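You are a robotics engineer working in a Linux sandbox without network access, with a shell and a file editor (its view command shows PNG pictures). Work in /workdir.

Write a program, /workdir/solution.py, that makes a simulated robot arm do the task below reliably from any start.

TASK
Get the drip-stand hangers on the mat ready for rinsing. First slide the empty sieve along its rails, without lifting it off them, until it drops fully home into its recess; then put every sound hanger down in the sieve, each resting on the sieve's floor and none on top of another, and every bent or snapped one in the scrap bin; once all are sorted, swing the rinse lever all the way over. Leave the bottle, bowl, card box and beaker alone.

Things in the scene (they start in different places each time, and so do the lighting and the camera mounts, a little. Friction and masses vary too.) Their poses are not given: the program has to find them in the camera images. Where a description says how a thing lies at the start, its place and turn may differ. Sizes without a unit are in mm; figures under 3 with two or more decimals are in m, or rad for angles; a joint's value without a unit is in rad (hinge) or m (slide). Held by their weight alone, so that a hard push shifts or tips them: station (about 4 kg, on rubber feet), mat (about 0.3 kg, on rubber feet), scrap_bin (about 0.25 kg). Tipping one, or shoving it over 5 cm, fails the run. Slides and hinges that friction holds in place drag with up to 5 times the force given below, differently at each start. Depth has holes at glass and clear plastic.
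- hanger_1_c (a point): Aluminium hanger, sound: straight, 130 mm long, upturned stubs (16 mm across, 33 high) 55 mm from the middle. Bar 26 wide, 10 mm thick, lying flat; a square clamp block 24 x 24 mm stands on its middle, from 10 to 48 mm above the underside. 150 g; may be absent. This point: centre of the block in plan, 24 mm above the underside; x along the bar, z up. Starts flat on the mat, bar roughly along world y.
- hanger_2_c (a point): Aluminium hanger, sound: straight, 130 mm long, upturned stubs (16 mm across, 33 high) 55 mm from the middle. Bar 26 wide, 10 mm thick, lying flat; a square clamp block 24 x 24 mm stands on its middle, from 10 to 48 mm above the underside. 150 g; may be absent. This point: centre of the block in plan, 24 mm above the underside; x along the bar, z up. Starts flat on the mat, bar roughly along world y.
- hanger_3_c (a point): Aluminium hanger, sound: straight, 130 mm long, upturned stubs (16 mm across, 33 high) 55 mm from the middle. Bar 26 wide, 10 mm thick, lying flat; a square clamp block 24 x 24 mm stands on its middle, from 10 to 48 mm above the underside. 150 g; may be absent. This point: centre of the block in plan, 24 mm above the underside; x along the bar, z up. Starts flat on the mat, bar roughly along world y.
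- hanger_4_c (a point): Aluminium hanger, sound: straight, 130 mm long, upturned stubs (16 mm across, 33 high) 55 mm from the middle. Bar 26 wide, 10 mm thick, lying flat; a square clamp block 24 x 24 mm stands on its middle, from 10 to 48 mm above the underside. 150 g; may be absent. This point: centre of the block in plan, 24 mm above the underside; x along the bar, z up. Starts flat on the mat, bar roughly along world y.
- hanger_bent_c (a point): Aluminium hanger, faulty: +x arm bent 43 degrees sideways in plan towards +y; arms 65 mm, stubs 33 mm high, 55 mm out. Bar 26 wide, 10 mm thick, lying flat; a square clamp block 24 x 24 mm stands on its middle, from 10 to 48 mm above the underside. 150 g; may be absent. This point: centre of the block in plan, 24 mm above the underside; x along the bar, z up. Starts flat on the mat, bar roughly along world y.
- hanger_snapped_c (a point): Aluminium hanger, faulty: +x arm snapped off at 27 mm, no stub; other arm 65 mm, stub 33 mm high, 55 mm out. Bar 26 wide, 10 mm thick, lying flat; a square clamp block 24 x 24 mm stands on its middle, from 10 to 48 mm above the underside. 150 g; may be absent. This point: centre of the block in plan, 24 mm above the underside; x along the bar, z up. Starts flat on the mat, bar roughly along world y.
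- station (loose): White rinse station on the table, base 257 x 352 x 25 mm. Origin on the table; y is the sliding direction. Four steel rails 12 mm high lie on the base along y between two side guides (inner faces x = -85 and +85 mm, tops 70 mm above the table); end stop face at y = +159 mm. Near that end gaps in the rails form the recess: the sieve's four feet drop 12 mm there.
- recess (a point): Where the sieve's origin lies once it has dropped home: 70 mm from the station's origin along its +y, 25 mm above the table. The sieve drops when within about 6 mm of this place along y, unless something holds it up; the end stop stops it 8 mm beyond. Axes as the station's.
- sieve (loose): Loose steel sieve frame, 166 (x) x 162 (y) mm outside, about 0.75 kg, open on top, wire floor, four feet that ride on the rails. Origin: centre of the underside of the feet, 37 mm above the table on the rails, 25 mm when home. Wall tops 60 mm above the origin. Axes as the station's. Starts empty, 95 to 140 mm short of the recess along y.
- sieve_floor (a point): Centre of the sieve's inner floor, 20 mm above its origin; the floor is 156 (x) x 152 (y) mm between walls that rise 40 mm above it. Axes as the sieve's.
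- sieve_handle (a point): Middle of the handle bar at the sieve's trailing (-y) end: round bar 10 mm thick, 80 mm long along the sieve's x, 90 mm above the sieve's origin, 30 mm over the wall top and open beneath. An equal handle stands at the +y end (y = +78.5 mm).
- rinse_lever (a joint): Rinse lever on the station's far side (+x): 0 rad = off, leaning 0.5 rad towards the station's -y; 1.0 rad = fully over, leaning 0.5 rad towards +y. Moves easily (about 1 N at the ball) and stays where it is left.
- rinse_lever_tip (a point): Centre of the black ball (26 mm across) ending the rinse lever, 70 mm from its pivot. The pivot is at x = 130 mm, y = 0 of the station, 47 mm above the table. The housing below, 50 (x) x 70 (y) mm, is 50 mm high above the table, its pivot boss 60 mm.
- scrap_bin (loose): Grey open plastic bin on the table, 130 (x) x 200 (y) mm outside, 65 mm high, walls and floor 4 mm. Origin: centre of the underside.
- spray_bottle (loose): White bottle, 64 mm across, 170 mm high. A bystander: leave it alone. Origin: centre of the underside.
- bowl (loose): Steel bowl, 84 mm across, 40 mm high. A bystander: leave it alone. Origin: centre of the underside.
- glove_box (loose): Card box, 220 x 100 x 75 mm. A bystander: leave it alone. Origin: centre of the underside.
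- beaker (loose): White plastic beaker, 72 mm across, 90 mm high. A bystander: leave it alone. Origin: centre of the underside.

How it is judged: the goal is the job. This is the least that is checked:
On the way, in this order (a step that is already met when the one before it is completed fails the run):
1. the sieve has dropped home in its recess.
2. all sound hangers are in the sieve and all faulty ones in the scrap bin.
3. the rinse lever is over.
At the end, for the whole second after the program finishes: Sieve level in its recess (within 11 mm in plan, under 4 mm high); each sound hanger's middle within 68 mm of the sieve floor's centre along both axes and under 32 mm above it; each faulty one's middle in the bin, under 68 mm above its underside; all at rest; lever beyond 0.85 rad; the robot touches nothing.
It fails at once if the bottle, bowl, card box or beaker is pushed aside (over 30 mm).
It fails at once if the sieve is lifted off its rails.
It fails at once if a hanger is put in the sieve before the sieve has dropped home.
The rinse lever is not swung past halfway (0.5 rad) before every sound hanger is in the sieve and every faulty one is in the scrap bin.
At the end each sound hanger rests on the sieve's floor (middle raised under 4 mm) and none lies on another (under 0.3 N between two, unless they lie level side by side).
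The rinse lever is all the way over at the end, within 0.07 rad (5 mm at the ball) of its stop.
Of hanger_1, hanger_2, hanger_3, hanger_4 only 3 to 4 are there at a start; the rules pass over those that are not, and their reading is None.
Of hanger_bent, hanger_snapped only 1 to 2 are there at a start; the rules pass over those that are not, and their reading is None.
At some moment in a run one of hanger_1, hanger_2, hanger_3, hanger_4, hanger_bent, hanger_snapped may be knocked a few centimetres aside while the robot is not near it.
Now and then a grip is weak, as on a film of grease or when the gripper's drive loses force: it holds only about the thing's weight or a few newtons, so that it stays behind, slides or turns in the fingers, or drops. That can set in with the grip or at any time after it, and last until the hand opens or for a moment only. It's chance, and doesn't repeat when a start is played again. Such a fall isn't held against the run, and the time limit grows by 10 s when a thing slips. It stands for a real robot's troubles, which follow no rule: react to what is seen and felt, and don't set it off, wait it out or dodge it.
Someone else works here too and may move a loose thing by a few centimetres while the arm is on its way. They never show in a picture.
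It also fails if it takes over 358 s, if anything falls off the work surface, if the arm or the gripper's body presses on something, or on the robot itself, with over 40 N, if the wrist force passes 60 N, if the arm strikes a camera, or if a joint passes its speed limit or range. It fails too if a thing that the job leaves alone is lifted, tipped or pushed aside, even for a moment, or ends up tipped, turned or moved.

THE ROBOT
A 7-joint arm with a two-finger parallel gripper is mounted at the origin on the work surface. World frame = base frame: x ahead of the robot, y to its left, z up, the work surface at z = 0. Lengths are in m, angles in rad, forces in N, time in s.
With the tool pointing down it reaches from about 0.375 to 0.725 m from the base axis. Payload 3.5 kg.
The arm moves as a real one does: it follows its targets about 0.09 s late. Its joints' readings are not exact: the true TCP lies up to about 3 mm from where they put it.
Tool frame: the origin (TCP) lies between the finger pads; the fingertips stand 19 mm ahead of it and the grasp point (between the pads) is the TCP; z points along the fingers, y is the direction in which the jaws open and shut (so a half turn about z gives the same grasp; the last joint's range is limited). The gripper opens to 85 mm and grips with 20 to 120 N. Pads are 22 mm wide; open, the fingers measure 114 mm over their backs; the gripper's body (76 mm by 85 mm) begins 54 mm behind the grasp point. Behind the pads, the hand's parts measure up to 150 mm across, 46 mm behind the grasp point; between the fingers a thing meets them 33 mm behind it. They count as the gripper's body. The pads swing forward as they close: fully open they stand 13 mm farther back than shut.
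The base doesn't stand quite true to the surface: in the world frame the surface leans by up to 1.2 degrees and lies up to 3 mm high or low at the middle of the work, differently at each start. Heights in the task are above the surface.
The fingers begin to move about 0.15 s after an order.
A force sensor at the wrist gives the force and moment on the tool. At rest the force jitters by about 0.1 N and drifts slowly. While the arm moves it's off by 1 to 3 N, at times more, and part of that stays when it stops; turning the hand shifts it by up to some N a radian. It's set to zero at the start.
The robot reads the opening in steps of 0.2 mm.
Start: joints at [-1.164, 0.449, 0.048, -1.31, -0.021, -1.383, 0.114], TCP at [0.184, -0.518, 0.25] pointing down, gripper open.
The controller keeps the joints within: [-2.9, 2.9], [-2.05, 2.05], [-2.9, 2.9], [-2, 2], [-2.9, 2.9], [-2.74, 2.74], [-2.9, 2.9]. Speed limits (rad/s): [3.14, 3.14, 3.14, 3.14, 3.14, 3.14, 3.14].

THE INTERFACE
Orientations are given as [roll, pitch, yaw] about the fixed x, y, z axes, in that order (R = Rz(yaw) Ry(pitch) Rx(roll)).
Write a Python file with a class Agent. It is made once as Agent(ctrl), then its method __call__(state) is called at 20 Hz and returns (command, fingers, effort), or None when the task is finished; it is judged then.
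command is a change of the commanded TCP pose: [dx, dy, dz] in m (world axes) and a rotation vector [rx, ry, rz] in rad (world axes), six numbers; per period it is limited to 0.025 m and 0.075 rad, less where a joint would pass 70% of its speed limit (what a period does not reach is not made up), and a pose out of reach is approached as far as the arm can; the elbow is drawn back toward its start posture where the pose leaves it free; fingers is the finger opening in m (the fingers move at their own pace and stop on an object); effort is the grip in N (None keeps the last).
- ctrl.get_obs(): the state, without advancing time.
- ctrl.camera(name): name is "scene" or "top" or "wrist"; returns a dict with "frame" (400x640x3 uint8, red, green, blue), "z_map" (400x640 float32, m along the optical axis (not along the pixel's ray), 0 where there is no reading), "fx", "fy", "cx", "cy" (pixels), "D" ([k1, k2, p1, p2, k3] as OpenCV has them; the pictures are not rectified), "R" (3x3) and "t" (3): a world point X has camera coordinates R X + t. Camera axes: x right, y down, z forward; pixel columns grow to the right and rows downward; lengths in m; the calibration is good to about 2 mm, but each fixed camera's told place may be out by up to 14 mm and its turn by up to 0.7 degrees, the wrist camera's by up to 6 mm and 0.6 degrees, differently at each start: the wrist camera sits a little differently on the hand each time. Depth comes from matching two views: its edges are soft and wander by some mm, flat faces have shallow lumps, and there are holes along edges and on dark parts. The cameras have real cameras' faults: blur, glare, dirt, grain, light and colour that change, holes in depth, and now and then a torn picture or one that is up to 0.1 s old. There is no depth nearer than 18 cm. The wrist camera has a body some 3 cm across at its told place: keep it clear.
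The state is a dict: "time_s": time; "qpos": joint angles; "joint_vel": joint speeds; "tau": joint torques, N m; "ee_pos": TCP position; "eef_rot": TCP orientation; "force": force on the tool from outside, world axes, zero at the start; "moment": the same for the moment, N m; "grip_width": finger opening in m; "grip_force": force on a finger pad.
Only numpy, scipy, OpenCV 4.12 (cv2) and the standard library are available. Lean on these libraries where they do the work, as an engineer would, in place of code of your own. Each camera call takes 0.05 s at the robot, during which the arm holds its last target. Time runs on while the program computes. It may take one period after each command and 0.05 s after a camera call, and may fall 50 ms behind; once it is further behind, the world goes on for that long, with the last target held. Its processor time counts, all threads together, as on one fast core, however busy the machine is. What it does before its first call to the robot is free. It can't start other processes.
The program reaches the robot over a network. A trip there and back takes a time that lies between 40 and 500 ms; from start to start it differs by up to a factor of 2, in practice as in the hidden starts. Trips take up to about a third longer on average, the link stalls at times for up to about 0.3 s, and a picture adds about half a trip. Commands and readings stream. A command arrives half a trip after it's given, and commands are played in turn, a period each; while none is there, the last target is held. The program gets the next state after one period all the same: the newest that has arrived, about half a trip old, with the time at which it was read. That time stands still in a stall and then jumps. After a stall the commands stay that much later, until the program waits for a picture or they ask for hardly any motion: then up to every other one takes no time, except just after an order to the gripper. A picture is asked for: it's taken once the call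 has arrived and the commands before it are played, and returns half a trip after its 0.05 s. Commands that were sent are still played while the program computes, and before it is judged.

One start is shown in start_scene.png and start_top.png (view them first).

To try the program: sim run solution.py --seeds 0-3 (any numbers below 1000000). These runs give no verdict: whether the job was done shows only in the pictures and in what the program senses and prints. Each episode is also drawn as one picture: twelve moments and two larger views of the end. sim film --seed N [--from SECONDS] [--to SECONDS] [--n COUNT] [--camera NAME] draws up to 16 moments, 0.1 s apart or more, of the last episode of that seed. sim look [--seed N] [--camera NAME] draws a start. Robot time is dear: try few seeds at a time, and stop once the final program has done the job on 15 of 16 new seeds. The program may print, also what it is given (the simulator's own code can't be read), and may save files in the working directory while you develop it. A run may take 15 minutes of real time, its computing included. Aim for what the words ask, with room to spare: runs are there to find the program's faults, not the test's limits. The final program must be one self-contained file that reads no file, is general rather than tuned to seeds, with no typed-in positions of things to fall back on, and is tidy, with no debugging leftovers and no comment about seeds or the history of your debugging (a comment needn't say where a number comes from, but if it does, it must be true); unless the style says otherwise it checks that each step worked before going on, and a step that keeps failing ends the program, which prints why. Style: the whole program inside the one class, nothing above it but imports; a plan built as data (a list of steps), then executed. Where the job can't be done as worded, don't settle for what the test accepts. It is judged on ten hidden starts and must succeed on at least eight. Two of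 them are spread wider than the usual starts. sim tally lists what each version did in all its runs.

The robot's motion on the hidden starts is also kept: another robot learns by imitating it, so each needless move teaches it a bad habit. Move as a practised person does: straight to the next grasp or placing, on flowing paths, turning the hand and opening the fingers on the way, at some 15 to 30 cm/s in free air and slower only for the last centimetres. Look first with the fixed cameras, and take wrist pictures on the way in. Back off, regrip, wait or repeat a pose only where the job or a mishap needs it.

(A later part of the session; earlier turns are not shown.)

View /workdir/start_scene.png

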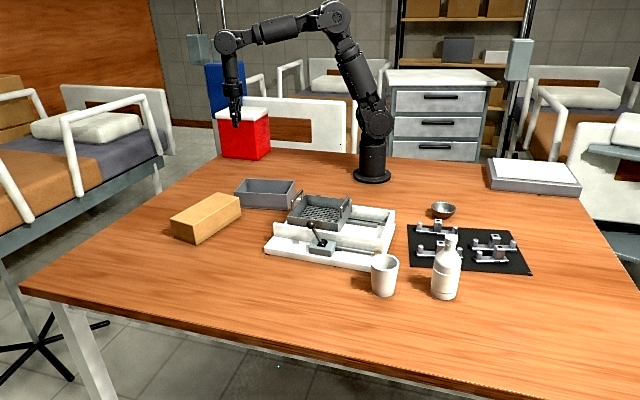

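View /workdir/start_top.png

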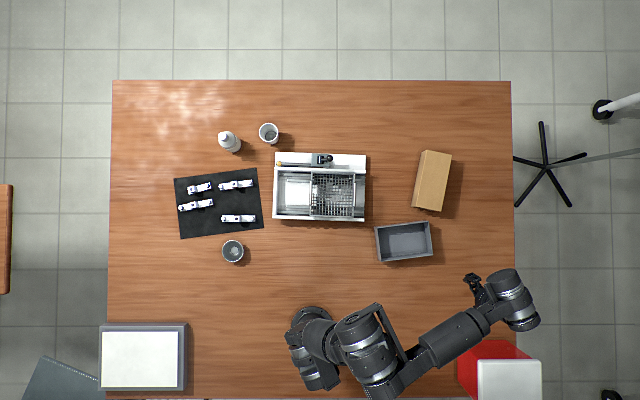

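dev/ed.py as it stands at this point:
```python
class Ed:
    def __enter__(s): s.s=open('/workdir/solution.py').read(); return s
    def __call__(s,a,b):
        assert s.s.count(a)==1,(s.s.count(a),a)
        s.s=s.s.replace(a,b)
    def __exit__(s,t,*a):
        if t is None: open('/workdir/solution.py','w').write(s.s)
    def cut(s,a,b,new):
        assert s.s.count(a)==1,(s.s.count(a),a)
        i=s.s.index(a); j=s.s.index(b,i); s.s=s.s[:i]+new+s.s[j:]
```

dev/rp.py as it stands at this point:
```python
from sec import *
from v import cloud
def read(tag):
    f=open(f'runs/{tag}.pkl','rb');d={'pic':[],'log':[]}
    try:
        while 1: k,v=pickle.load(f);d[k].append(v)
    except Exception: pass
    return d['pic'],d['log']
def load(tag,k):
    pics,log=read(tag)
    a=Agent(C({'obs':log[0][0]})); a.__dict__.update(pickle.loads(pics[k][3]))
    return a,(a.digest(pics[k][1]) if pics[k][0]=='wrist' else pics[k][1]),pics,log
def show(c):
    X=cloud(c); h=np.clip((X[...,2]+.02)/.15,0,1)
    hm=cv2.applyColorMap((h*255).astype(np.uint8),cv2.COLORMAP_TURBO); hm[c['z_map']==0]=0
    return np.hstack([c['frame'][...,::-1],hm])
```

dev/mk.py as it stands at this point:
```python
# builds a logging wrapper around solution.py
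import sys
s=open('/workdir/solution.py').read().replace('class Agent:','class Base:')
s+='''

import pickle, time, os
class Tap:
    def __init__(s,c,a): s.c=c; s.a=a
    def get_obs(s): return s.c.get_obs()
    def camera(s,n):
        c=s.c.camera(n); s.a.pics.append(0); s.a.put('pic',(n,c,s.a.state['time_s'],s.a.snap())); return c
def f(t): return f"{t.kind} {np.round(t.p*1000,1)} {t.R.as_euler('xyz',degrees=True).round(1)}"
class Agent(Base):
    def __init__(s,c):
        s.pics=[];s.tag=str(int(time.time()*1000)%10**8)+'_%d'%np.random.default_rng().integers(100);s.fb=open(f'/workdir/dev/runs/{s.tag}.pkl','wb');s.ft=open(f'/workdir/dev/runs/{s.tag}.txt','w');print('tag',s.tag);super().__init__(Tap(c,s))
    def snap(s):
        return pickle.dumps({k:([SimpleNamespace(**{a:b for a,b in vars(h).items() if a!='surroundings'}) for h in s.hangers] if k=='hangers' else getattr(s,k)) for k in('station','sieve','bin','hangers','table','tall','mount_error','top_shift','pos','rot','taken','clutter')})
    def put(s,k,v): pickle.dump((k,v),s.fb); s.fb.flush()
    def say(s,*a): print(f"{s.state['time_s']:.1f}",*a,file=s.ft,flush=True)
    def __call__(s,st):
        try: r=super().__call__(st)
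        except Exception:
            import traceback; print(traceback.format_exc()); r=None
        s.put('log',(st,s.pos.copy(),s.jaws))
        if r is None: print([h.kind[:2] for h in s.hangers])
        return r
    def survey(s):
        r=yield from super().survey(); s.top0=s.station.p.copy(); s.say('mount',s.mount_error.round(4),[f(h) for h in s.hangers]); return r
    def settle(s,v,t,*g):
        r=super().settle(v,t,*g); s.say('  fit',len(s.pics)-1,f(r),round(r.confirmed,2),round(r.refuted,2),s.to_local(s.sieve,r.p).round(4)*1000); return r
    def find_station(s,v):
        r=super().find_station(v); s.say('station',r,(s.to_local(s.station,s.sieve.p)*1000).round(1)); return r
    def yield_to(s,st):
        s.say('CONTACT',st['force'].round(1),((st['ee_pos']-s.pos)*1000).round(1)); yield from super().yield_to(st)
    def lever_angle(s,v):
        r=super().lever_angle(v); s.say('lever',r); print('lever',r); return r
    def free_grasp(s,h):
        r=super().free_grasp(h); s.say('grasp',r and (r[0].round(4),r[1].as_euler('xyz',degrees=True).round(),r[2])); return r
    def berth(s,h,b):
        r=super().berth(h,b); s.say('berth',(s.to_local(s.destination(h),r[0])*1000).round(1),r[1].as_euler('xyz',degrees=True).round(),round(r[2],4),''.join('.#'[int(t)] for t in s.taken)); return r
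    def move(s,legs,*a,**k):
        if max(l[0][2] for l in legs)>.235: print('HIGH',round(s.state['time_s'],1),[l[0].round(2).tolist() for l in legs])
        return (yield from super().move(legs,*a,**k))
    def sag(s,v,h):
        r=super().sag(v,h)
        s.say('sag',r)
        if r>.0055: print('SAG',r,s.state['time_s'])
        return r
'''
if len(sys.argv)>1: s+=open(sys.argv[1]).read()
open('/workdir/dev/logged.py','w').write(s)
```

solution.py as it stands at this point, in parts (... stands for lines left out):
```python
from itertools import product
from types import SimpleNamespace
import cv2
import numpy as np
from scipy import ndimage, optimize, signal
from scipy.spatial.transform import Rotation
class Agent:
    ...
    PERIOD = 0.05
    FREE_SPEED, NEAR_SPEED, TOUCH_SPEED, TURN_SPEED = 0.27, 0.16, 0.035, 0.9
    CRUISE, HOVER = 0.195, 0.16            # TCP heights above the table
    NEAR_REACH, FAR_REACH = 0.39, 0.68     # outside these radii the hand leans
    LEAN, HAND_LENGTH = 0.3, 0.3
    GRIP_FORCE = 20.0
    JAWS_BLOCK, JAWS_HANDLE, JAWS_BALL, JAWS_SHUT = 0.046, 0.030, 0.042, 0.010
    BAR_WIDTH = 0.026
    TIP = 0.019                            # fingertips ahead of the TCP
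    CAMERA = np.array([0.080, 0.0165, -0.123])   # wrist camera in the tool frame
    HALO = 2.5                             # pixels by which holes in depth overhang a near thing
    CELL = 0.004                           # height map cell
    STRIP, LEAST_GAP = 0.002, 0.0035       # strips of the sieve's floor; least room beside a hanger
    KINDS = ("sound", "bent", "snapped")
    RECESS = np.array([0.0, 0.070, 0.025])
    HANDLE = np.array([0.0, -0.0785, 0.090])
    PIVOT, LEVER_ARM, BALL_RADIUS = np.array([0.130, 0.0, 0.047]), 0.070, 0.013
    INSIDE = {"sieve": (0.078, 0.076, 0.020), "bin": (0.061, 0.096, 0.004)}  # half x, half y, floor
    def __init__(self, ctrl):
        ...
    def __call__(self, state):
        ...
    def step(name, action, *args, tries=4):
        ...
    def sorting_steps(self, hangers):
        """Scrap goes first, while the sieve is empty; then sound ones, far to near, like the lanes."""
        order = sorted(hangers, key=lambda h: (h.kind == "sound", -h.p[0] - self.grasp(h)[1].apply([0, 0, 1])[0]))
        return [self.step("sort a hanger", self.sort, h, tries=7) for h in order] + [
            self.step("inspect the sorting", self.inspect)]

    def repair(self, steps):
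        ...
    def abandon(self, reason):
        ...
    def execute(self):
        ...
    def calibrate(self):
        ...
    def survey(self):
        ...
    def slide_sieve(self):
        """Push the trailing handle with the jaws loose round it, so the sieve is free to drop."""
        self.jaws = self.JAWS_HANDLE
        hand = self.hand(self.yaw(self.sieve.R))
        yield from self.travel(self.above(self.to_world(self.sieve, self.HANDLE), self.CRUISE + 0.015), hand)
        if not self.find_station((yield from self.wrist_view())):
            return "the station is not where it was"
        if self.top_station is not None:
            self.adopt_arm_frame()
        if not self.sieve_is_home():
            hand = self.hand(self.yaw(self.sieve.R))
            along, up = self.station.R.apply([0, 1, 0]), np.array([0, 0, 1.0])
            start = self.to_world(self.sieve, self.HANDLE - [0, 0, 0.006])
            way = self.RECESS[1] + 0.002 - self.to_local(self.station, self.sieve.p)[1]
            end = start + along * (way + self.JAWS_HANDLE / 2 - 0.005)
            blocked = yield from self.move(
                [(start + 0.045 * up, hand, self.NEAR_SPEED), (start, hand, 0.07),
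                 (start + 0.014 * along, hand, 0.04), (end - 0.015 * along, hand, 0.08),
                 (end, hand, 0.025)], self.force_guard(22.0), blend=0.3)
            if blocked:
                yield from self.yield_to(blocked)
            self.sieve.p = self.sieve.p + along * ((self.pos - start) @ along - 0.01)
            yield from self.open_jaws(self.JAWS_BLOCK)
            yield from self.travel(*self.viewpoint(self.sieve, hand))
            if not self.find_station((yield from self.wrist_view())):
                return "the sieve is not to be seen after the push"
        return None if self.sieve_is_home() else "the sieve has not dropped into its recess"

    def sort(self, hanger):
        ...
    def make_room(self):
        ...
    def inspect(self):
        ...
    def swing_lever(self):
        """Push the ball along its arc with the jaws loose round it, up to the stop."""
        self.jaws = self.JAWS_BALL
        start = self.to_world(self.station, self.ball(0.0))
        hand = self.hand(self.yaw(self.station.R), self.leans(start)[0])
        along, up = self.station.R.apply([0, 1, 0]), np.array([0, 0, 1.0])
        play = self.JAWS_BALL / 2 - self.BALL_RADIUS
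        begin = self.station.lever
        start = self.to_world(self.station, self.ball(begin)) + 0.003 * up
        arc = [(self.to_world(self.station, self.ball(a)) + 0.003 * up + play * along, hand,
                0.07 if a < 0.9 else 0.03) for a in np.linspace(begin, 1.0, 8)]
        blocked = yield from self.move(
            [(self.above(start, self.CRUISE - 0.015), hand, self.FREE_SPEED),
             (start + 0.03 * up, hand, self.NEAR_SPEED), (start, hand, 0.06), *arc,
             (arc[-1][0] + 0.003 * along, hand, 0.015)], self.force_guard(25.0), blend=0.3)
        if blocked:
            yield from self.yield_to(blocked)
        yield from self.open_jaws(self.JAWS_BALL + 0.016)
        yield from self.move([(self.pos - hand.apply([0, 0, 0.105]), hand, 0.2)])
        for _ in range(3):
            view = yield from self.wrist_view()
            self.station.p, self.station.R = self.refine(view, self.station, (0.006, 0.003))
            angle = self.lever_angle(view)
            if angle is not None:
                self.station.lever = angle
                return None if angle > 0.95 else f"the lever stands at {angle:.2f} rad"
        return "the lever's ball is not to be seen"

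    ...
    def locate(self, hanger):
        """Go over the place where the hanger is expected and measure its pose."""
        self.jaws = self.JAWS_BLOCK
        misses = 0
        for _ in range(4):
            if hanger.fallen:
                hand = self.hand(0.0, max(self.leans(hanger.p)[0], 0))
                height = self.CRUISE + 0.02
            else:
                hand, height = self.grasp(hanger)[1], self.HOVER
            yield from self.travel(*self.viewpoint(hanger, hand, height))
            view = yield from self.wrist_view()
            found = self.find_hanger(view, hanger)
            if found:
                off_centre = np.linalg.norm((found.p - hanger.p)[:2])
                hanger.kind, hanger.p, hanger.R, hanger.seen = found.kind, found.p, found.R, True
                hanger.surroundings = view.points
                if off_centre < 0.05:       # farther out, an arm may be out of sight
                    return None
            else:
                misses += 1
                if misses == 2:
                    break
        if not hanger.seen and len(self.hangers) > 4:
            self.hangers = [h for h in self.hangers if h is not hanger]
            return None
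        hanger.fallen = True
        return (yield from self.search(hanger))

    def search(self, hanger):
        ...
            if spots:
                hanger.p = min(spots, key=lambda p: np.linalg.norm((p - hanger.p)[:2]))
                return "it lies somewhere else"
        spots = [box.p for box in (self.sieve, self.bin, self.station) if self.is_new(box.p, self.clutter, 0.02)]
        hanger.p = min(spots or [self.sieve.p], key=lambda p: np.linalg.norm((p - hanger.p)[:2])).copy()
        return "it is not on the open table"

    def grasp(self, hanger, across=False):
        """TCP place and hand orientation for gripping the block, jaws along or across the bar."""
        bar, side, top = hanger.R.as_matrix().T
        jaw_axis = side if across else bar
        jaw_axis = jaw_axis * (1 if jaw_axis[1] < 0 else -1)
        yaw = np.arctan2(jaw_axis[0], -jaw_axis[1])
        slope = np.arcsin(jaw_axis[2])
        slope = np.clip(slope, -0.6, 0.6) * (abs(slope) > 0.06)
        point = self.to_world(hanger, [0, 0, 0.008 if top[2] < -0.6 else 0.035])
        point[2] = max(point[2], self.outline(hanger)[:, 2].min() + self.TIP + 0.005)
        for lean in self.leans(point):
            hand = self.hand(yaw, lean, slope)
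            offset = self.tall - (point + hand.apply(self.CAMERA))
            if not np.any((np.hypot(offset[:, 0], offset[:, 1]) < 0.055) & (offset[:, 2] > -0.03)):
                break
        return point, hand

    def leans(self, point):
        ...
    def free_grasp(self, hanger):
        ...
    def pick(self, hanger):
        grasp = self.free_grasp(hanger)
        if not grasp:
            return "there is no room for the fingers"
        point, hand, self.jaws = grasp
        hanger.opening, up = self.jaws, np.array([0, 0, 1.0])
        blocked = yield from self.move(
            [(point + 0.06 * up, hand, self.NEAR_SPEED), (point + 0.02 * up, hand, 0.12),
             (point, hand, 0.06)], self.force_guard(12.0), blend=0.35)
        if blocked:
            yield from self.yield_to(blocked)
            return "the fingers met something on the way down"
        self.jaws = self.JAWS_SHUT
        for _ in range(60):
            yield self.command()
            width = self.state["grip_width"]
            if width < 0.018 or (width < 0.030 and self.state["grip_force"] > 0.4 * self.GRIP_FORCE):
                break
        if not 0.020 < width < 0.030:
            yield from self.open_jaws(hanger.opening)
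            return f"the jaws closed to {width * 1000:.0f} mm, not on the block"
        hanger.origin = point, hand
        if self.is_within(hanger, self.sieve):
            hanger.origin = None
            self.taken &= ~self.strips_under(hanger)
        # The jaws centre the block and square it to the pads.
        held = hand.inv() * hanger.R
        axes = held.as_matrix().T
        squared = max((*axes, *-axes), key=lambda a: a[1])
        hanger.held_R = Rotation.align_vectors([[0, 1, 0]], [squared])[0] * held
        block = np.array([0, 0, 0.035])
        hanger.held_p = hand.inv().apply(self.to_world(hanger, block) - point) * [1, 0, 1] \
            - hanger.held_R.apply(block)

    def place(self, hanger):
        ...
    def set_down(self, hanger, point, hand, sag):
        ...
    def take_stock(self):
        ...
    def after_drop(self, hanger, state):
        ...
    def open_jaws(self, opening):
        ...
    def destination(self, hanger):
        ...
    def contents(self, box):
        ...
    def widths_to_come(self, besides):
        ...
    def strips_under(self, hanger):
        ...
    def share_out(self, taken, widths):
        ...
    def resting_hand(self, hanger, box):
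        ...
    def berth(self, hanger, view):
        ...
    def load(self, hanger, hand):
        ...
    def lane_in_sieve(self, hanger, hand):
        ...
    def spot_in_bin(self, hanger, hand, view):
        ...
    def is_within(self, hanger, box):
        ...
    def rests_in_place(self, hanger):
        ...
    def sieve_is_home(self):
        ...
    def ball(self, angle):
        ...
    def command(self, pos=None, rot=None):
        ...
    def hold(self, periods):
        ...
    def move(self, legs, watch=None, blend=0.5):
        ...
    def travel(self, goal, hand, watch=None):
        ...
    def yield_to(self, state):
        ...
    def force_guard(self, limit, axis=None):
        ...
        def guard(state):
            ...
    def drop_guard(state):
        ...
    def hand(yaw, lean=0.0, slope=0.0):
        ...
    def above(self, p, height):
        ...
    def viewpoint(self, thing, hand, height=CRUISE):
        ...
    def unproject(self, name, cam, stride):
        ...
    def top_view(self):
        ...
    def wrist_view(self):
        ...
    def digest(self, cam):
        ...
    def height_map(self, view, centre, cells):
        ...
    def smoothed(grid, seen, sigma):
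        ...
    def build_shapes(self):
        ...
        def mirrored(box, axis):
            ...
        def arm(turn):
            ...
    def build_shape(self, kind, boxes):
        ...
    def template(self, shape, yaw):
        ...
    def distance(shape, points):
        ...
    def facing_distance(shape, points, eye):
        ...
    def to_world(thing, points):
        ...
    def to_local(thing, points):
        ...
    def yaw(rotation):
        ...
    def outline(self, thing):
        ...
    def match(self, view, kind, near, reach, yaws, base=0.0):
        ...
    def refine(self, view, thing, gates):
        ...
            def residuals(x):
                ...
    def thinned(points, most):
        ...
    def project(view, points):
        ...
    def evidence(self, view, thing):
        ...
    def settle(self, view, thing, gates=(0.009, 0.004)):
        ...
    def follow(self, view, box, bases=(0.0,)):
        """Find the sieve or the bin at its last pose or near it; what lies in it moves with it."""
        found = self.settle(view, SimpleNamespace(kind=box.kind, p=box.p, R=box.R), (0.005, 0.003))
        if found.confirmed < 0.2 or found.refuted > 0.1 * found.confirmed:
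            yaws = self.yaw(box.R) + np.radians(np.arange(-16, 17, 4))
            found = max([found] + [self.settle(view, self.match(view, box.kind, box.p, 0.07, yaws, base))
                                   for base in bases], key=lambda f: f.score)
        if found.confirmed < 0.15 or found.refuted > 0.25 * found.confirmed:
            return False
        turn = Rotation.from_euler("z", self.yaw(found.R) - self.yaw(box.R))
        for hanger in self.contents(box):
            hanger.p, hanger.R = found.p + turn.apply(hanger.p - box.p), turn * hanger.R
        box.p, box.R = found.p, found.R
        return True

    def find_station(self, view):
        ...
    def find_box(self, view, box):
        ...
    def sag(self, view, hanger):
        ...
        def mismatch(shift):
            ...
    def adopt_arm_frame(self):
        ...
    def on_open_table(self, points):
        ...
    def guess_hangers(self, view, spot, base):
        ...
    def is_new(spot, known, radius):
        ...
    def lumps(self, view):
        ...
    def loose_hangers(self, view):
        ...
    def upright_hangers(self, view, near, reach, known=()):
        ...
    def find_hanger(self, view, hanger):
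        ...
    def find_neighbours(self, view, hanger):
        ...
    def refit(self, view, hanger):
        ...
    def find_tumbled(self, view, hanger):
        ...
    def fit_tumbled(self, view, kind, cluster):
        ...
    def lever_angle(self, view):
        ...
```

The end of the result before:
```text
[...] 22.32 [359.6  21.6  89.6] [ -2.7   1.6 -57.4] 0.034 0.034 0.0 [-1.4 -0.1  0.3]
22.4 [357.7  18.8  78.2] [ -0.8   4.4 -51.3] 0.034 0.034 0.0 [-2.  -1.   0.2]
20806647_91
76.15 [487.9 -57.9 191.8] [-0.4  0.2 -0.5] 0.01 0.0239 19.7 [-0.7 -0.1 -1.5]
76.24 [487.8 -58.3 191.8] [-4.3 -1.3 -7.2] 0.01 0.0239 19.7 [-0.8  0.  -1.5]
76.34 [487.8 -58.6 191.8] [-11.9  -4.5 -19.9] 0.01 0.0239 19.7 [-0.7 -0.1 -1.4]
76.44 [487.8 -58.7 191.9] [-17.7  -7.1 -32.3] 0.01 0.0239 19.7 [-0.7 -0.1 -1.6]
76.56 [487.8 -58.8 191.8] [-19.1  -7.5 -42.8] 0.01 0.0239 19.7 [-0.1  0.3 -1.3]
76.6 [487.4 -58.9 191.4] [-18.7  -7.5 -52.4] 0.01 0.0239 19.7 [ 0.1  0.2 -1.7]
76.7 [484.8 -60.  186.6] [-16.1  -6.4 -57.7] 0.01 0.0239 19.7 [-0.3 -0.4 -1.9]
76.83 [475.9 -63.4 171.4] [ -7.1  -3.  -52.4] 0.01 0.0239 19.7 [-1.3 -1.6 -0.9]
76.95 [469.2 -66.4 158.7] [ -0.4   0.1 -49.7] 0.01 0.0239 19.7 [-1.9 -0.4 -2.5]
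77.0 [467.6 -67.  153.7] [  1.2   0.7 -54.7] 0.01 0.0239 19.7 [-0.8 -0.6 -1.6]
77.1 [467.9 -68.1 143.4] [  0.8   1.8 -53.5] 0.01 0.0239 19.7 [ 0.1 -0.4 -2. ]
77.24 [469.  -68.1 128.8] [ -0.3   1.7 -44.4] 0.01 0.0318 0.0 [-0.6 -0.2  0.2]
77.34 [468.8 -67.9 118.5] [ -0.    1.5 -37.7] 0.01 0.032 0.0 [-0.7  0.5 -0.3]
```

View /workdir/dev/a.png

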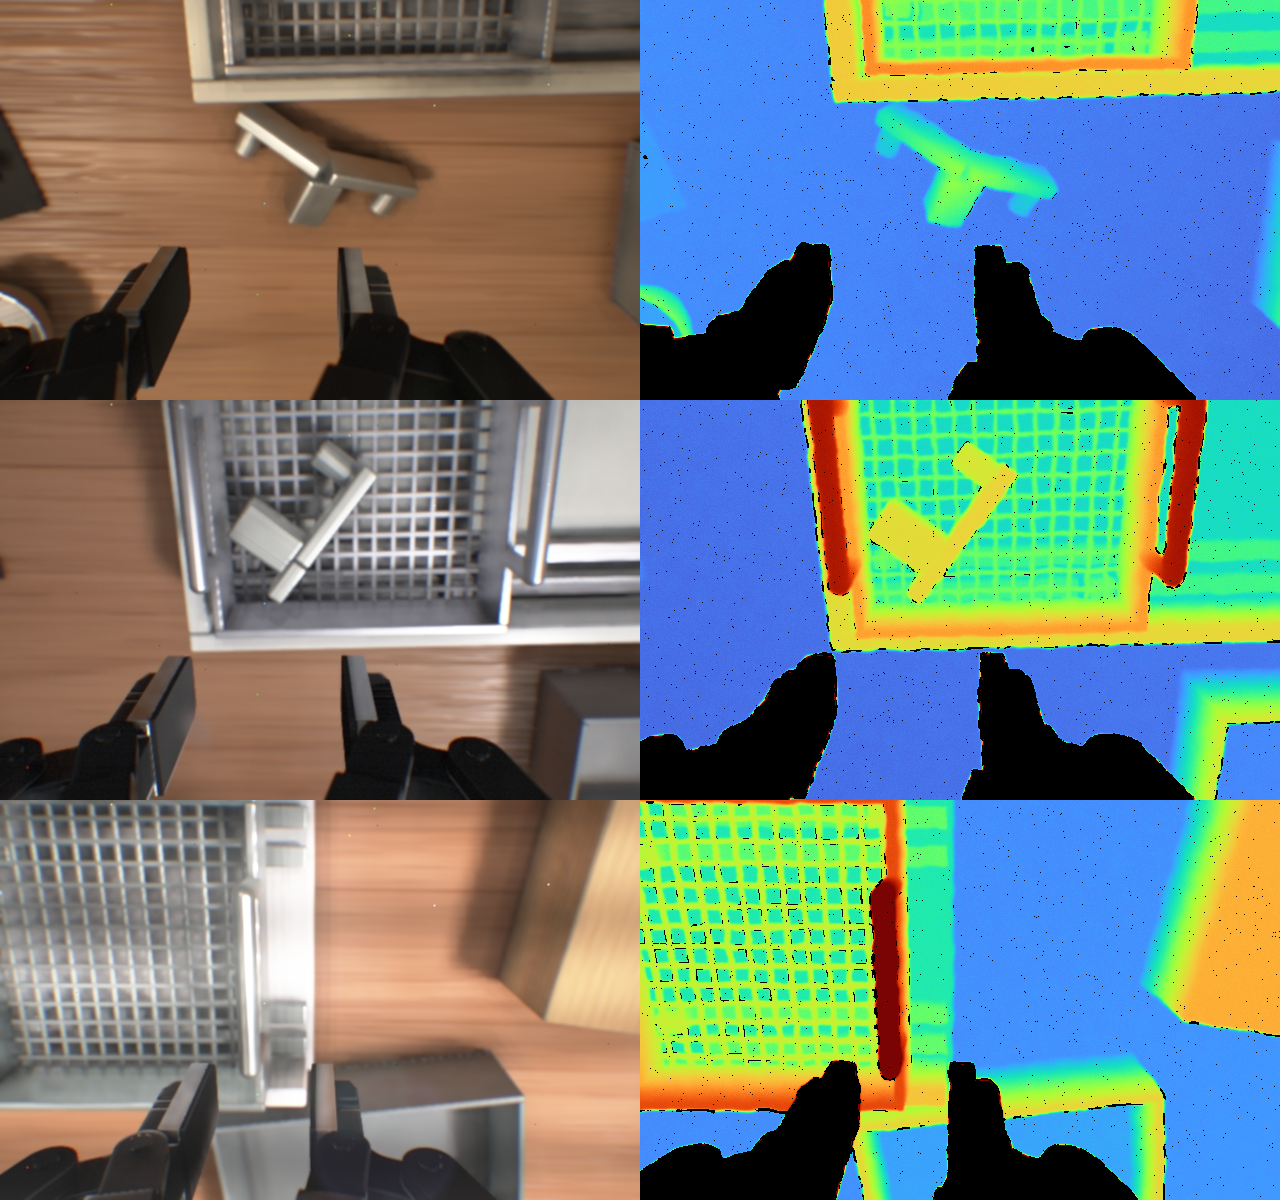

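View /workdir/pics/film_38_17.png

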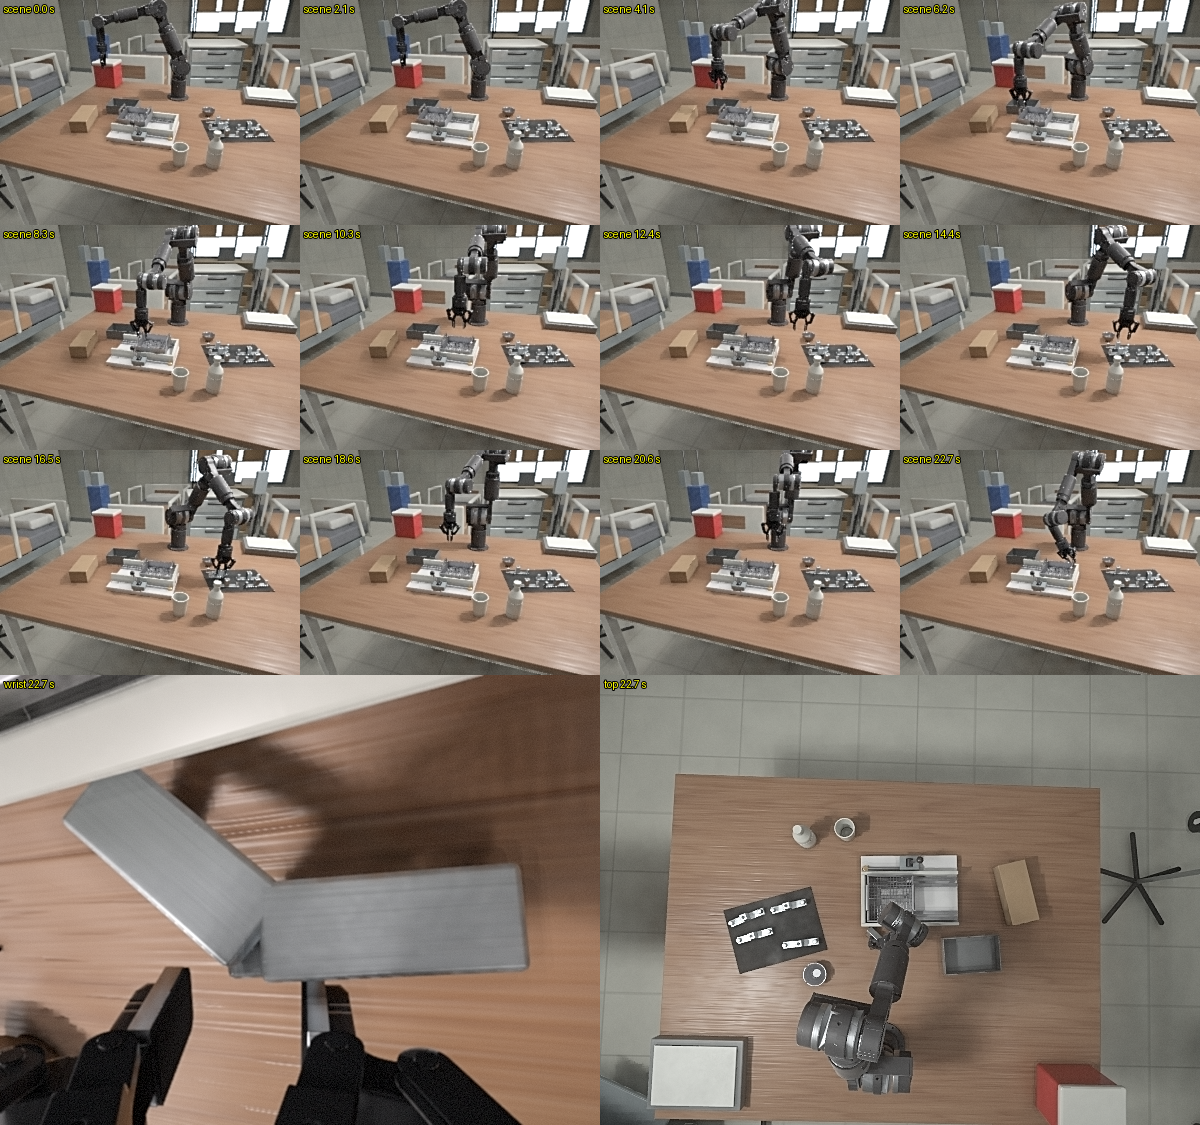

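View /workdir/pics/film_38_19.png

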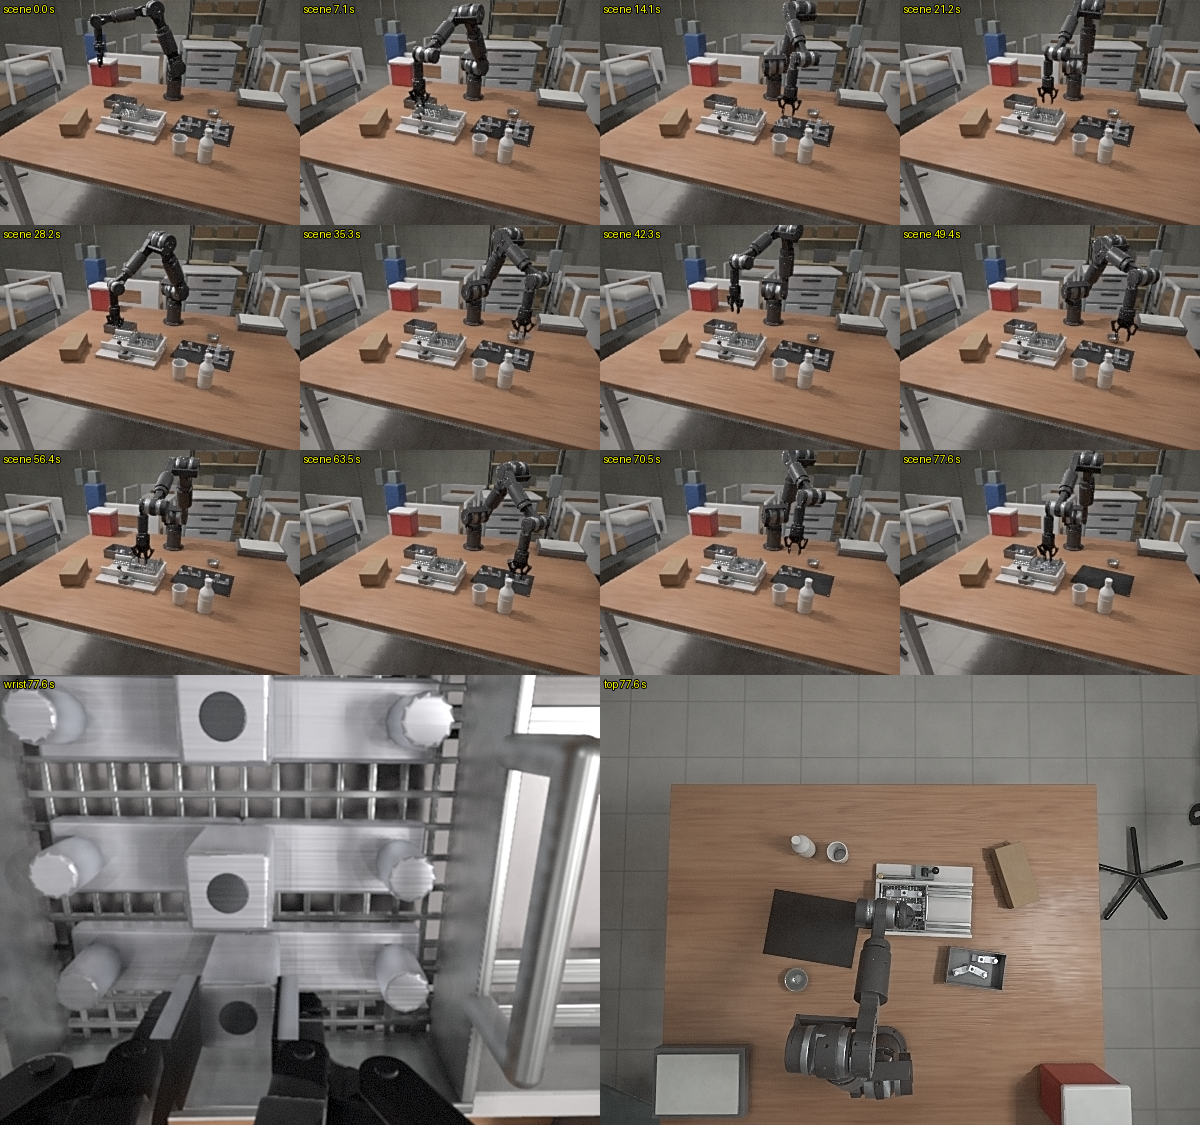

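```bash
cd /workdir/dev; python3 - <<'E'
from ed import *
with Ed() as rep:
  cut=rep.cut
  cut("    def grasp(self","        if blocked:\n            yield from self.yield_to(blocked)\n            return \"the fingers met",'''    def hand_along(self, axis, lean):
        """The hand with its jaws along an axis and the camera on the far side."""
        axis = axis * (1 if axis[1] < 0 else -1)
        slope = np.arcsin(axis[2])
        return self.hand(np.arctan2(axis[0], -axis[1]), lean, slope * (abs(slope) > 0.06))

    def usual_lean(self, point, axis):
        """The least lean that reaches the point and keeps the wrist camera off tall things."""
        radius = np.hypot(*point[:2])
        if radius < self.NEAR_REACH:
            return -self.LEAN
        for lean in [0.0, self.LEAN, 0.5][int(radius > self.FAR_REACH):]:
            offset = self.tall - (point + self.hand_along(axis, lean).apply(self.CAMERA))
            if not np.any((np.hypot(offset[:, 0], offset[:, 1]) < 0.055) & (offset[:, 2] > -0.03)):
                break
        return lean

    def usual_hand(self, hanger):
        bar = hanger.R.apply([1, 0, 0])
        return self.hand_along(bar, self.usual_lean(self.to_world(hanger, self.GRIPS[0][2]), bar))

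    def free_grasp(self, hanger):
        """The first grasp that has the pads on the block and a clear way in, if there is one."""
        shape = self.shapes[hanger.kind]
        own = self.to_world(hanger, shape.skin)
        seen = self.thinned(hanger.surroundings[np.abs(hanger.surroundings - hanger.p).max(axis=1) < 0.15], 12000)
        seen = seen[self.distance(shape, self.to_local(hanger, seen)) > 0.005]
        ground = np.array(list(product(*[np.arange(-0.07, 0.07, 0.005)] * 2, [0]))) + hanger.p
        ground[:, 2] = self.outline(hanger)[:, 2].min()
        walls = [self.to_world(thing, self.shapes[thing.kind].skin) for thing in (self.station, self.sieve, self.bin)]
        points = np.vstack([own, seen, ground, self.tall, *walls])
        points = points[np.linalg.norm(points - hanger.p, axis=1) < 0.22]
        for (index, width, centre), extra_lean, back, spare in product(
                self.GRIPS, (0.0, 0.3, -0.3, 0.55, -0.55), (0.0, 0.006, 0.012, 0.018), (0.022, 0.010)):
            axis, middle = hanger.R.as_matrix()[:, index], self.to_world(hanger, centre)
            lean = self.usual_lean(middle, axis) + extra_lean
            hand = self.hand_along(axis, lean)
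            point, opening = middle - hand.apply([0, 0, back]), width + spare
            wrist = np.hypot(*(point - hand.apply([0, 0, self.HAND_LENGTH]))[:2])
            if abs(axis[2]) > 0.7 or extra_lean and (abs(lean) > 0.6 or not self.NEAR_REACH < wrist < self.FAR_REACH):
                continue
            x, y, z = hand.inv().apply(own - point).T
            pinched = y[(np.abs(x) < 0.012) & (np.abs(z) < self.TIP)]
            faces = [np.sum(np.abs(side * pinched - width / 2) < 0.0015) for side in (-1, 1)]
            if min(faces) >= 6 and np.abs(pinched).max() < width / 2 + 0.002 and self.is_clear(
                    hand.inv().apply(points - point), opening):
                return point, hand, width, opening
        return None

    def is_clear(self, points, opening):
        """Whether the open hand, coming in along its fingers, misses points given in its final frame."""
        x, y, behind = np.abs(points[:, 0]), np.abs(points[:, 1]), -points[:, 2]
        outer = np.interp(behind, [-0.009, -0.008, 0.02, 0.046, 0.058],
                          [*(opening / 2 + np.array([0.009, 0.016, 0.018, 0.034])), 0.068])
        fingers = (behind > -self.TIP - 0.002) & (x < np.where(behind > 0.02, 0.02, 0.013)) & (y < outer) \\
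            & ((y > opening / 2 - 0.001) | (behind > 0.031))
        body = (behind > 0.052) & (x < 0.04) & (y < 0.045)
        camera = (np.hypot(*(points - self.CAMERA)[:, :2].T) < 0.025) & (behind > -self.CAMERA[2] - 0.025)
        return np.sum(fingers | body | camera) < 3

    def pick(self, hanger):
        grasp = self.free_grasp(hanger)
        if not grasp:
            return "there is no room for the fingers"
        point, hand, width, self.jaws = grasp
        hanger.opening, back = self.jaws, -hand.apply([0, 0, 1.0])
        start = point + 0.06 * back
        legs = [(start, hand, self.NEAR_SPEED), (point + 0.02 * back, hand, 0.12), (point, hand, 0.06)]
        if hanger.fallen:           # it may lie between walls: line up well above it
            legs.insert(0, (point + 0.11 * back, hand, self.NEAR_SPEED))
        blocked = yield from self.move(legs, self.force_guard(12.0), blend=0.35)
''')
  rep('''            width = self.state["grip_width"]
            if width < 0.018 or (width < 0.030 and self.state["grip_force"] > 0.4 * self.GRIP_FORCE):
                break
        if not 0.020 < width < 0.030:
''','''            excess = self.state["grip_width"] - width
            if excess < -0.005 or (excess < 0.004 and self.state["grip_force"] > 0.4 * self.GRIP_FORCE):
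                break
        if not -0.005 < excess < 0.004:
''')
  rep('''return f"the jaws closed to {width * 1000:.0f} mm, not on the block"''','''return "the jaws did not close on the block"''')
  rep('''        block = np.array([0, 0, 0.035])
        hanger.held_p = hand.inv().apply(self.to_world(hanger, block) - point) * [1, 0, 1] \\
            - hanger.held_R.apply(block)
''','''        hanger.held_p = -hanger.held_R.apply(self.to_local(hanger, point))
''')
  rep("# The jaws centre the block and square it to the pads.","# The jaws square the block to the pads.")
  rep("self.grasp(h)[1].apply([0, 0, 1])[0]","self.usual_hand(h).apply([0, 0, 1])[0]")
  rep("self.grasp(hanger)[1], self.HOVER","self.usual_hand(hanger), self.HOVER")
  rep("self.hand(0.0, max(self.leans(hanger.p)[0], 0))","self.hand(0.0, self.LEAN * (np.hypot(*hanger.p[:2]) > self.FAR_REACH))")
  rep("self.leans(start)[0])","self.LEAN * (np.hypot(*start[:2]) > self.FAR_REACH))")
  rep("    BAR_WIDTH = 0.026\n","""    BAR_WIDTH = 0.026
    # Ways to grip a hanger, the best first: its axis between the jaws, its width there, the point gripped.
    GRIPS = ((0, 0.024, (0, 0, 0.035)), (0, 0.024, (0, 0, 0.044)), (1, 0.024, (0, 0, 0.035)),
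             (2, 0.048, (0, 0, 0.024)), (1, 0.026, (0, 0, 0.005)), (1, 0.026, (-0.03, 0, 0.005)))
""")
  rep('''            found = max([found] + [self.settle(view, self.match(view, box.kind, box.p, 0.07, yaws, base))
                                   for base in bases], key=lambda f: f.score)
''','''            for reach, base in product((0.032, 0.072), bases):
                guess = self.match(view, box.kind, box.p, reach, yaws, base)
                found = max(found, self.settle(view, guess), key=lambda f: f.score)
                if found.confirmed > 0.2 and found.refuted < 0.1 * found.confirmed:
                    break
''')
  rep("self.above(self.to_world(self.sieve, self.HANDLE), self.CRUISE + 0.015), hand)","self.above(self.to_world(self.sieve, self.HANDLE + [0, 0.012, 0]),\n                                          self.CRUISE + 0.015), hand)")
  # a lifted hanger leaves along the way the fingers came in only as far as it is vertical
s=open('mk.py').read().replace("round(),r[2])); return r","round(),r[2:])); return r");open('mk.py','w').write(s)
E
cat > t7.py <<'E'
from rp import *
import glob
for f in sorted(glob.glob('runs/20[3-9]*.pkl')):
  tag=f[5:-4];pics,log=read(tag);a=Agent(C({'obs':log[0][0]}));out=[]
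  for k,(n,c,t,s) in enumerate(pics):
    if n!='wrist' or k<4: continue
    st=min(log,key=lambda l:abs(l[0]['time_s']-t))[0];a.__dict__.update(pickle.loads(s));v=a.digest(c)
    if st['grip_width']>.03:
        hs=[h for h in a.hangers if not h.placed]
        if not hs: continue
        h=min(hs,key=lambda h:np.linalg.norm(h.p[:2]-a.pos[:2]))
        if np.linalg.norm(h.p[:2]-a.pos[:2])>.09: continue
        f=a.find_hanger(v,h)
        if not f: out.append('NONE');continue
        f.surroundings=v.points;t0=time.process_time();g=a.free_grasp(f);dt=time.process_time()-t0
        L=g and a.to_local(f,g[0])*1000
        if g and abs(L[2]-35)<.1 and g[3]>.045 and abs(f.R.apply([0,0,1])[2])>.98: out.append('ok');continue
        out.append(f"\n   {k} {f.kind} {f.R.as_euler('xyz',degrees=True).round()} -> {g and (L.round(),g[1].as_euler('xyz',degrees=True).round().tolist(),g[2:])} {dt:.2f}\n")
  print(tag,*out)
E
OMP_NUM_THREADS=1 python3 t7.py
```

```text
20337962_34 
   4 bent [-1. -1. 91.] -> (array([ 0., -0., 53.]), [180.0, 0.0, 1.0], (0.024, 0.046)) 0.01
 
   6 bent [-1. -1. 90.] -> (array([ 0., -0., 53.]), [180.0, 0.0, 0.0], (0.024, 0.046)) 0.01
 
   8 sound [-1. -1. 94.] -> (array([ 0., -0., 53.]), [180.0, 0.0, 4.0], (0.024, 0.046)) 0.01
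 
   10 sound [ -1.  -1. 105.] -> (array([ 0., -0., 53.]), [180.0, 0.0, 15.0], (0.024, 0.046)) 0.01
 
   12 sound [ -1.  -1. 102.] -> (array([ 0., -0., 53.]), [180.0, 0.0, 12.0], (0.024, 0.046)) 0.01

20436939_86 
   4 snapped [ 1. -0. 96.] -> (array([ 0.,  0., 53.]), [180.0, 0.0, 6.0], (0.024, 0.046)) 0.01
 
   6 bent [  1.   0. 106.] -> (array([-0.,  0., 53.]), [180.0, 0.0, 16.0], (0.024, 0.046)) 0.01
 
   7 bent [  1.  -0. 108.] -> (array([ 0.,  0., 53.]), [180.0, 0.0, 18.0], (0.024, 0.046)) 0.01
 
   9 sound [  0.  -0. 111.] -> (array([ 0.,  4., 55.]), [180.0, -17.0, 21.0], (0.024, 0.046)) 0.01
 
   11 sound [  0.  -0. 102.] -> (array([ 0.,  0., 53.]), [180.0, 0.0, 12.0], (0.024, 0.046)) 0.01
 
   13 sound [  1.  -0. 108.] -> (array([ 0.,  0., 53.]), [180.0, 0.0, 18.0], (0.024, 0.046)) 0.01
 
   15 sound [ 1.  0. 98.] -> (array([-0.,  0., 53.]), [180.0, 0.0, 8.0], (0.024, 0.046)) 0.01

20436950_6 
   4 bent [ 0.  1. 93.] -> (array([-0.,  0., 53.]), [180.0, 0.0, 3.0], (0.024, 0.046)) 0.01
 
   6 sound [-0.  0. 97.] -> (array([-0.,  3., 55.]), [180.0, -17.0, 7.0], (0.024, 0.046)) 0.01
 
   7 sound [-1.  0. 98.] -> (array([-0.,  3., 56.]), [180.0, -17.0, 8.0], (0.024, 0.046)) 0.01
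 
   9 sound [ 0.  1. 97.] -> (array([-0.,  4., 55.]), [180.0, -17.0, 7.0], (0.024, 0.046)) 0.01
 
   11 sound [  0.   1. 102.] -> (array([-0.,  0., 53.]), [180.0, 0.0, 12.0], (0.024, 0.046)) 0.01

20436978_7 
   4 bent [ 1. -1. 81.] -> (array([ 0.,  6., 52.]), [180.0, -17.0, -9.0], (0.024, 0.046)) 0.01
 
   6 sound [ 1. -1. 94.] -> (array([ 0.,  0., 56.]), [180.0, 0.0, 4.0], (0.024, 0.046)) 0.01
 
   8 sound [ 1. -1. 88.] -> (array([ 0.,  0., 56.]), [180.0, 0.0, -2.0], (0.024, 0.046)) 0.01
 
   10 sound [ 1. -1. 95.] -> (array([ 0.,  0., 56.]), [180.0, 0.0, 5.0], (0.024, 0.046)) 0.01
 
   11 sound [ 1. -1. 95.] -> (array([ 0.,  0., 56.]), [180.0, 0.0, 5.0], (0.024, 0.046)) 0.01
 
   13 sound [ 1. -1. 93.] -> (array([ 0.,  0., 56.]), [180.0, 0.0, 3.0], (0.024, 0.046)) 0.01
 
   15 sound [ 1. -1. 88.] -> (array([ 0.,  0., 56.]), [180.0, 0.0, -2.0], (0.024, 0.046)) 0.01

20437035_54 
   4 bent [ 1.  0. 95.] -> (array([-0.,  0., 53.]), [180.0, 0.0, 5.0], (0.024, 0.046)) 0.01
 
   6 snapped [ 1.  0. 85.] -> (array([-0.,  0., 53.]), [180.0, 0.0, -5.0], (0.024, 0.046)) 0.01
 
   8 sound [  1.   0. 101.] -> (array([-0.,  0., 53.]), [180.0, 0.0, 11.0], (0.024, 0.046)) 0.01
 
   10 sound [ 1.  0. 94.] -> (array([-0.,  0., 53.]), [180.0, 0.0, 4.0], (0.024, 0.046)) 0.01
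 
   12 sound [ 1.  0. 98.] -> (array([-0.,  0., 53.]), [180.0, 0.0, 8.0], (0.024, 0.046)) 0.01
 
   14 sound [ 1.  0. 97.] -> (array([-0.,  0., 53.]), [180.0, 0.0, 7.0], (0.024, 0.046)) 0.01

20519972_85 
   4 snapped [-1. -0. 93.] -> (array([ 0., -0., 53.]), [180.0, 0.0, 3.0], (0.024, 0.046)) 0.01
 NONE NONE 
   9 sound [-0. -0. 80.] -> (array([ 0.,  3., 55.]), [180.0, -17.0, -10.0], (0.024, 0.046)) 0.01
 
   10 sound [-0. -0. 80.] -> (array([ 0.,  3., 55.]), [180.0, -17.0, -10.0], (0.024, 0.046)) 0.01
 
   12 sound [-0.  0. 95.] -> (array([-0., -0., 53.]), [180.0, 0.0, 5.0], (0.024, 0.046)) 0.01
 
   14 sound [-0.  0. 88.] -> (array([-0., -0., 53.]), [180.0, 0.0, -2.0], (0.024, 0.046)) 0.01

20548062_44 
   4 bent [ 1. -0. 95.] -> (array([ 0.,  0., 53.]), [180.0, 0.0, 5.0], (0.024, 0.046)) 0.01
 
   6 sound [ 0. -0. 93.] -> (array([ 0.,  4., 55.]), [180.0, -17.0, 3.0], (0.024, 0.046)) 0.01
 
   8 sound [ 1. -0. 95.] -> (array([ 0.,  0., 53.]), [180.0, 0.0, 5.0], (0.024, 0.046)) 0.01
 
   10 sound [ 1. -0. 91.] -> (array([ 0.,  4., 55.]), [180.0, -17.0, 1.0], (0.024, 0.046)) 0.01
 
   11 sound [ 0. -0. 90.] -> (array([ 0.,  4., 55.]), [180.0, -17.0, -0.0], (0.024, 0.046)) 0.01
 
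   13 sound [ 1. -0. 95.] -> (array([ 0.,  0., 53.]), [180.0, 0.0, 5.0], (0.024, 0.046)) 0.01

20551528_85 
   4 snapped [ 0.  0. 93.] -> (array([-0.,  0., 53.]), [180.0, 0.0, 3.0], (0.024, 0.046)) 0.01
 
   6 sound [-0.  0. 98.] -> (array([-0., -0., 53.]), [180.0, 0.0, 8.0], (0.024, 0.046)) 0.01
 
   7 sound [ 0.  0. 98.] -> (array([-0.,  0., 53.]), [180.0, 0.0, 8.0], (0.024, 0.046)) 0.01
 
   9 sound [-0.  0. 92.] -> (array([-0., -0., 53.]), [180.0, 0.0, 2.0], (0.024, 0.046)) 0.01
 
   11 sound [  0.   0. 105.] -> (array([-0.,  0., 53.]), [180.0, 0.0, 15.0], (0.024, 0.046)) 0.01

20771462_23 
   4 snapped [ 1. -1. 89.] -> (array([ 0.,  0., 53.]), [180.0, 0.0, -1.0], (0.024, 0.046)) 0.01
 
   6 snapped [92. -2. 96.] -> None 0.03
 
   7 sound [ 0. -1. 92.] -> (array([ 0.,  4., 55.]), [180.0, -17.0, 2.0], (0.024, 0.046)) 0.01
 
   9 sound [ 1. -1. 94.] -> (array([ 0.,  0., 56.]), [180.0, 0.0, 4.0], (0.024, 0.046)) 0.01
 
   10 sound [ 1. -1. 94.] -> (array([ 0.,  0., 56.]), [180.0, 0.0, 4.0], (0.024, 0.046)) 0.01
 
   12 sound [ 1. -1. 88.] -> (array([ 0.,  0., 56.]), [180.0, 0.0, -2.0], (0.024, 0.046)) 0.01
 
   14 sound [ 1. -1. 89.] -> (array([ 0.,  0., 56.]), [180.0, 0.0, -1.0], (0.024, 0.046)) 0.01

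20771469_98 
   4 bent [ -0.  -1. 100.] -> (array([ 0., -0., 53.]), [180.0, 0.0, 10.0], (0.024, 0.046)) 0.01
 
   5 bent [-109.  -21.   72.] -> (array([ 0.,  0., 24.]), [162.0, 16.0, 60.0], (0.048, 0.058)) 0.01

20771537_37 
   5 bent [ 1.  0. 97.] -> (array([-0.,  0., 53.]), [180.0, 0.0, 7.0], (0.024, 0.046)) 0.01
 
   6 bent [  1.  -0. 137.] -> (array([ 0., -3., 56.]), [180.0, 17.0, 47.0], (0.024, 0.046)) 0.01
 
   7 bent [  0.  -0. 136.] -> (array([ 0., -4., 55.]), [180.0, 17.0, 46.0], (0.024, 0.046)) 0.01
 
   9 snapped [  1.   0. 101.] -> (array([-0.,  0., 53.]), [180.0, 0.0, 11.0], (0.024, 0.046)) 0.01
 
   11 sound [  1.   0. 104.] -> (array([-0.,  4., 55.]), [180.0, -17.0, 14.0], (0.024, 0.046)) 0.01
 
   13 sound [ 0.  0. 82.] -> (array([-0.,  0., 53.]), [180.0, 0.0, -8.0], (0.024, 0.046)) 0.01
 
   14 sound [ 2.  1. 91.] -> (array([-0.,  0., 53.]), [180.0, 0.0, 1.0], (0.024, 0.046)) 0.01
 
   16 sound [ 1.  1. 89.] -> (array([-0.,  0., 53.]), [180.0, 0.0, -1.0], (0.024, 0.046)) 0.01

20771552_66 
   4 snapped [ -3.  -0. 101.] -> (array([ 0., -1., 53.]), [180.0, 0.0, 11.0], (0.024, 0.046)) 0.01
 
   5 snapped [ 90.   1. 132.] -> None 0.04
 
   6 snapped [ 90.   0. 135.] -> None 0.04
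 
   8 bent [ -1.  -0. 110.] -> (array([ 0., -0., 53.]), [180.0, 0.0, 20.0], (0.024, 0.046)) 0.01
 
   10 sound [ -1.  -1. 101.] -> (array([ 0., -0., 53.]), [180.0, 0.0, 11.0], (0.024, 0.046)) 0.01
 
   11 sound [ -1.  -0. 101.] -> (array([ 0., -0., 53.]), [180.0, 0.0, 11.0], (0.024, 0.046)) 0.01
 
   12 sound [ -0.   0. 143.] -> (array([-0., -0., 53.]), [180.0, 0.0, 53.0], (0.024, 0.046)) 0.01
 
   14 sound [ -0.  -0. 106.] -> (array([ 0., -0., 53.]), [180.0, 0.0, 16.0], (0.024, 0.046)) 0.01
 
   16 sound [ -0.  -0. 105.] -> (array([ 0., -0., 53.]), [180.0, 0.0, 15.0], (0.024, 0.046)) 0.01
 
   18 sound [-1. 11. 88.] -> (array([ 0., -0., 53.]), [169.0, 0.0, -2.0], (0.024, 0.046)) 0.01
 
   19 sound [-1. 11. 88.] -> (array([ 0., -0., 53.]), [169.0, 0.0, -2.0], (0.024, 0.046)) 0.01
 
   21 sound [-1. -0. 95.] -> (array([ 0., -0., 53.]), [180.0, 0.0, 5.0], (0.024, 0.046)) 0.01

20806647_91 
   4 snapped [-0. -1. 84.] -> (array([ 0., -0., 53.]), [180.0, 0.0, -6.0], (0.024, 0.046)) 0.01
 
   5 snapped [-1. -1. 87.] -> (array([ 0., -0., 53.]), [180.0, 0.0, -3.0], (0.024, 0.046)) 0.01
 
   7 bent [-0. -1. 73.] -> (array([ 0., -0., 53.]), [180.0, 0.0, -17.0], (0.024, 0.046)) 0.01
 
   9 sound [-1. -1. 79.] -> (array([ 0., -0., 56.]), [180.0, 0.0, -11.0], (0.024, 0.046)) 0.01
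 
   10 sound [-0. -1. 78.] -> (array([ 0., -0., 56.]), [180.0, 0.0, -12.0], (0.024, 0.046)) 0.01
 
   12 sound [-0. -1. 81.] -> (array([ 0., -0., 53.]), [180.0, 0.0, -9.0], (0.024, 0.046)) 0.01
 
   14 sound [-1. -1. 87.] -> (array([ 0., -0., 56.]), [180.0, 0.0, -3.0], (0.024, 0.046)) 0.01

20885344_70 
   4 snapped [-1.  0. 96.] -> (array([-0., -0., 53.]), [180.0, 0.0, 6.0], (0.024, 0.046)) 0.01
 
   5 snapped [ 92.   0. 144.] -> None 0.03
 
   6 snapped [ 92.   0. 145.] -> None 0.03
 
   7 snapped [ 92.   0. 144.] -> None 0.03
 
   8 snapped [ 92.   0. 144.] -> None 0.04
 
   9 snapped [ 91.   0. 144.] -> None 0.04
 
   10 snapped [ 92.   0. 144.] -> None 0.03
```

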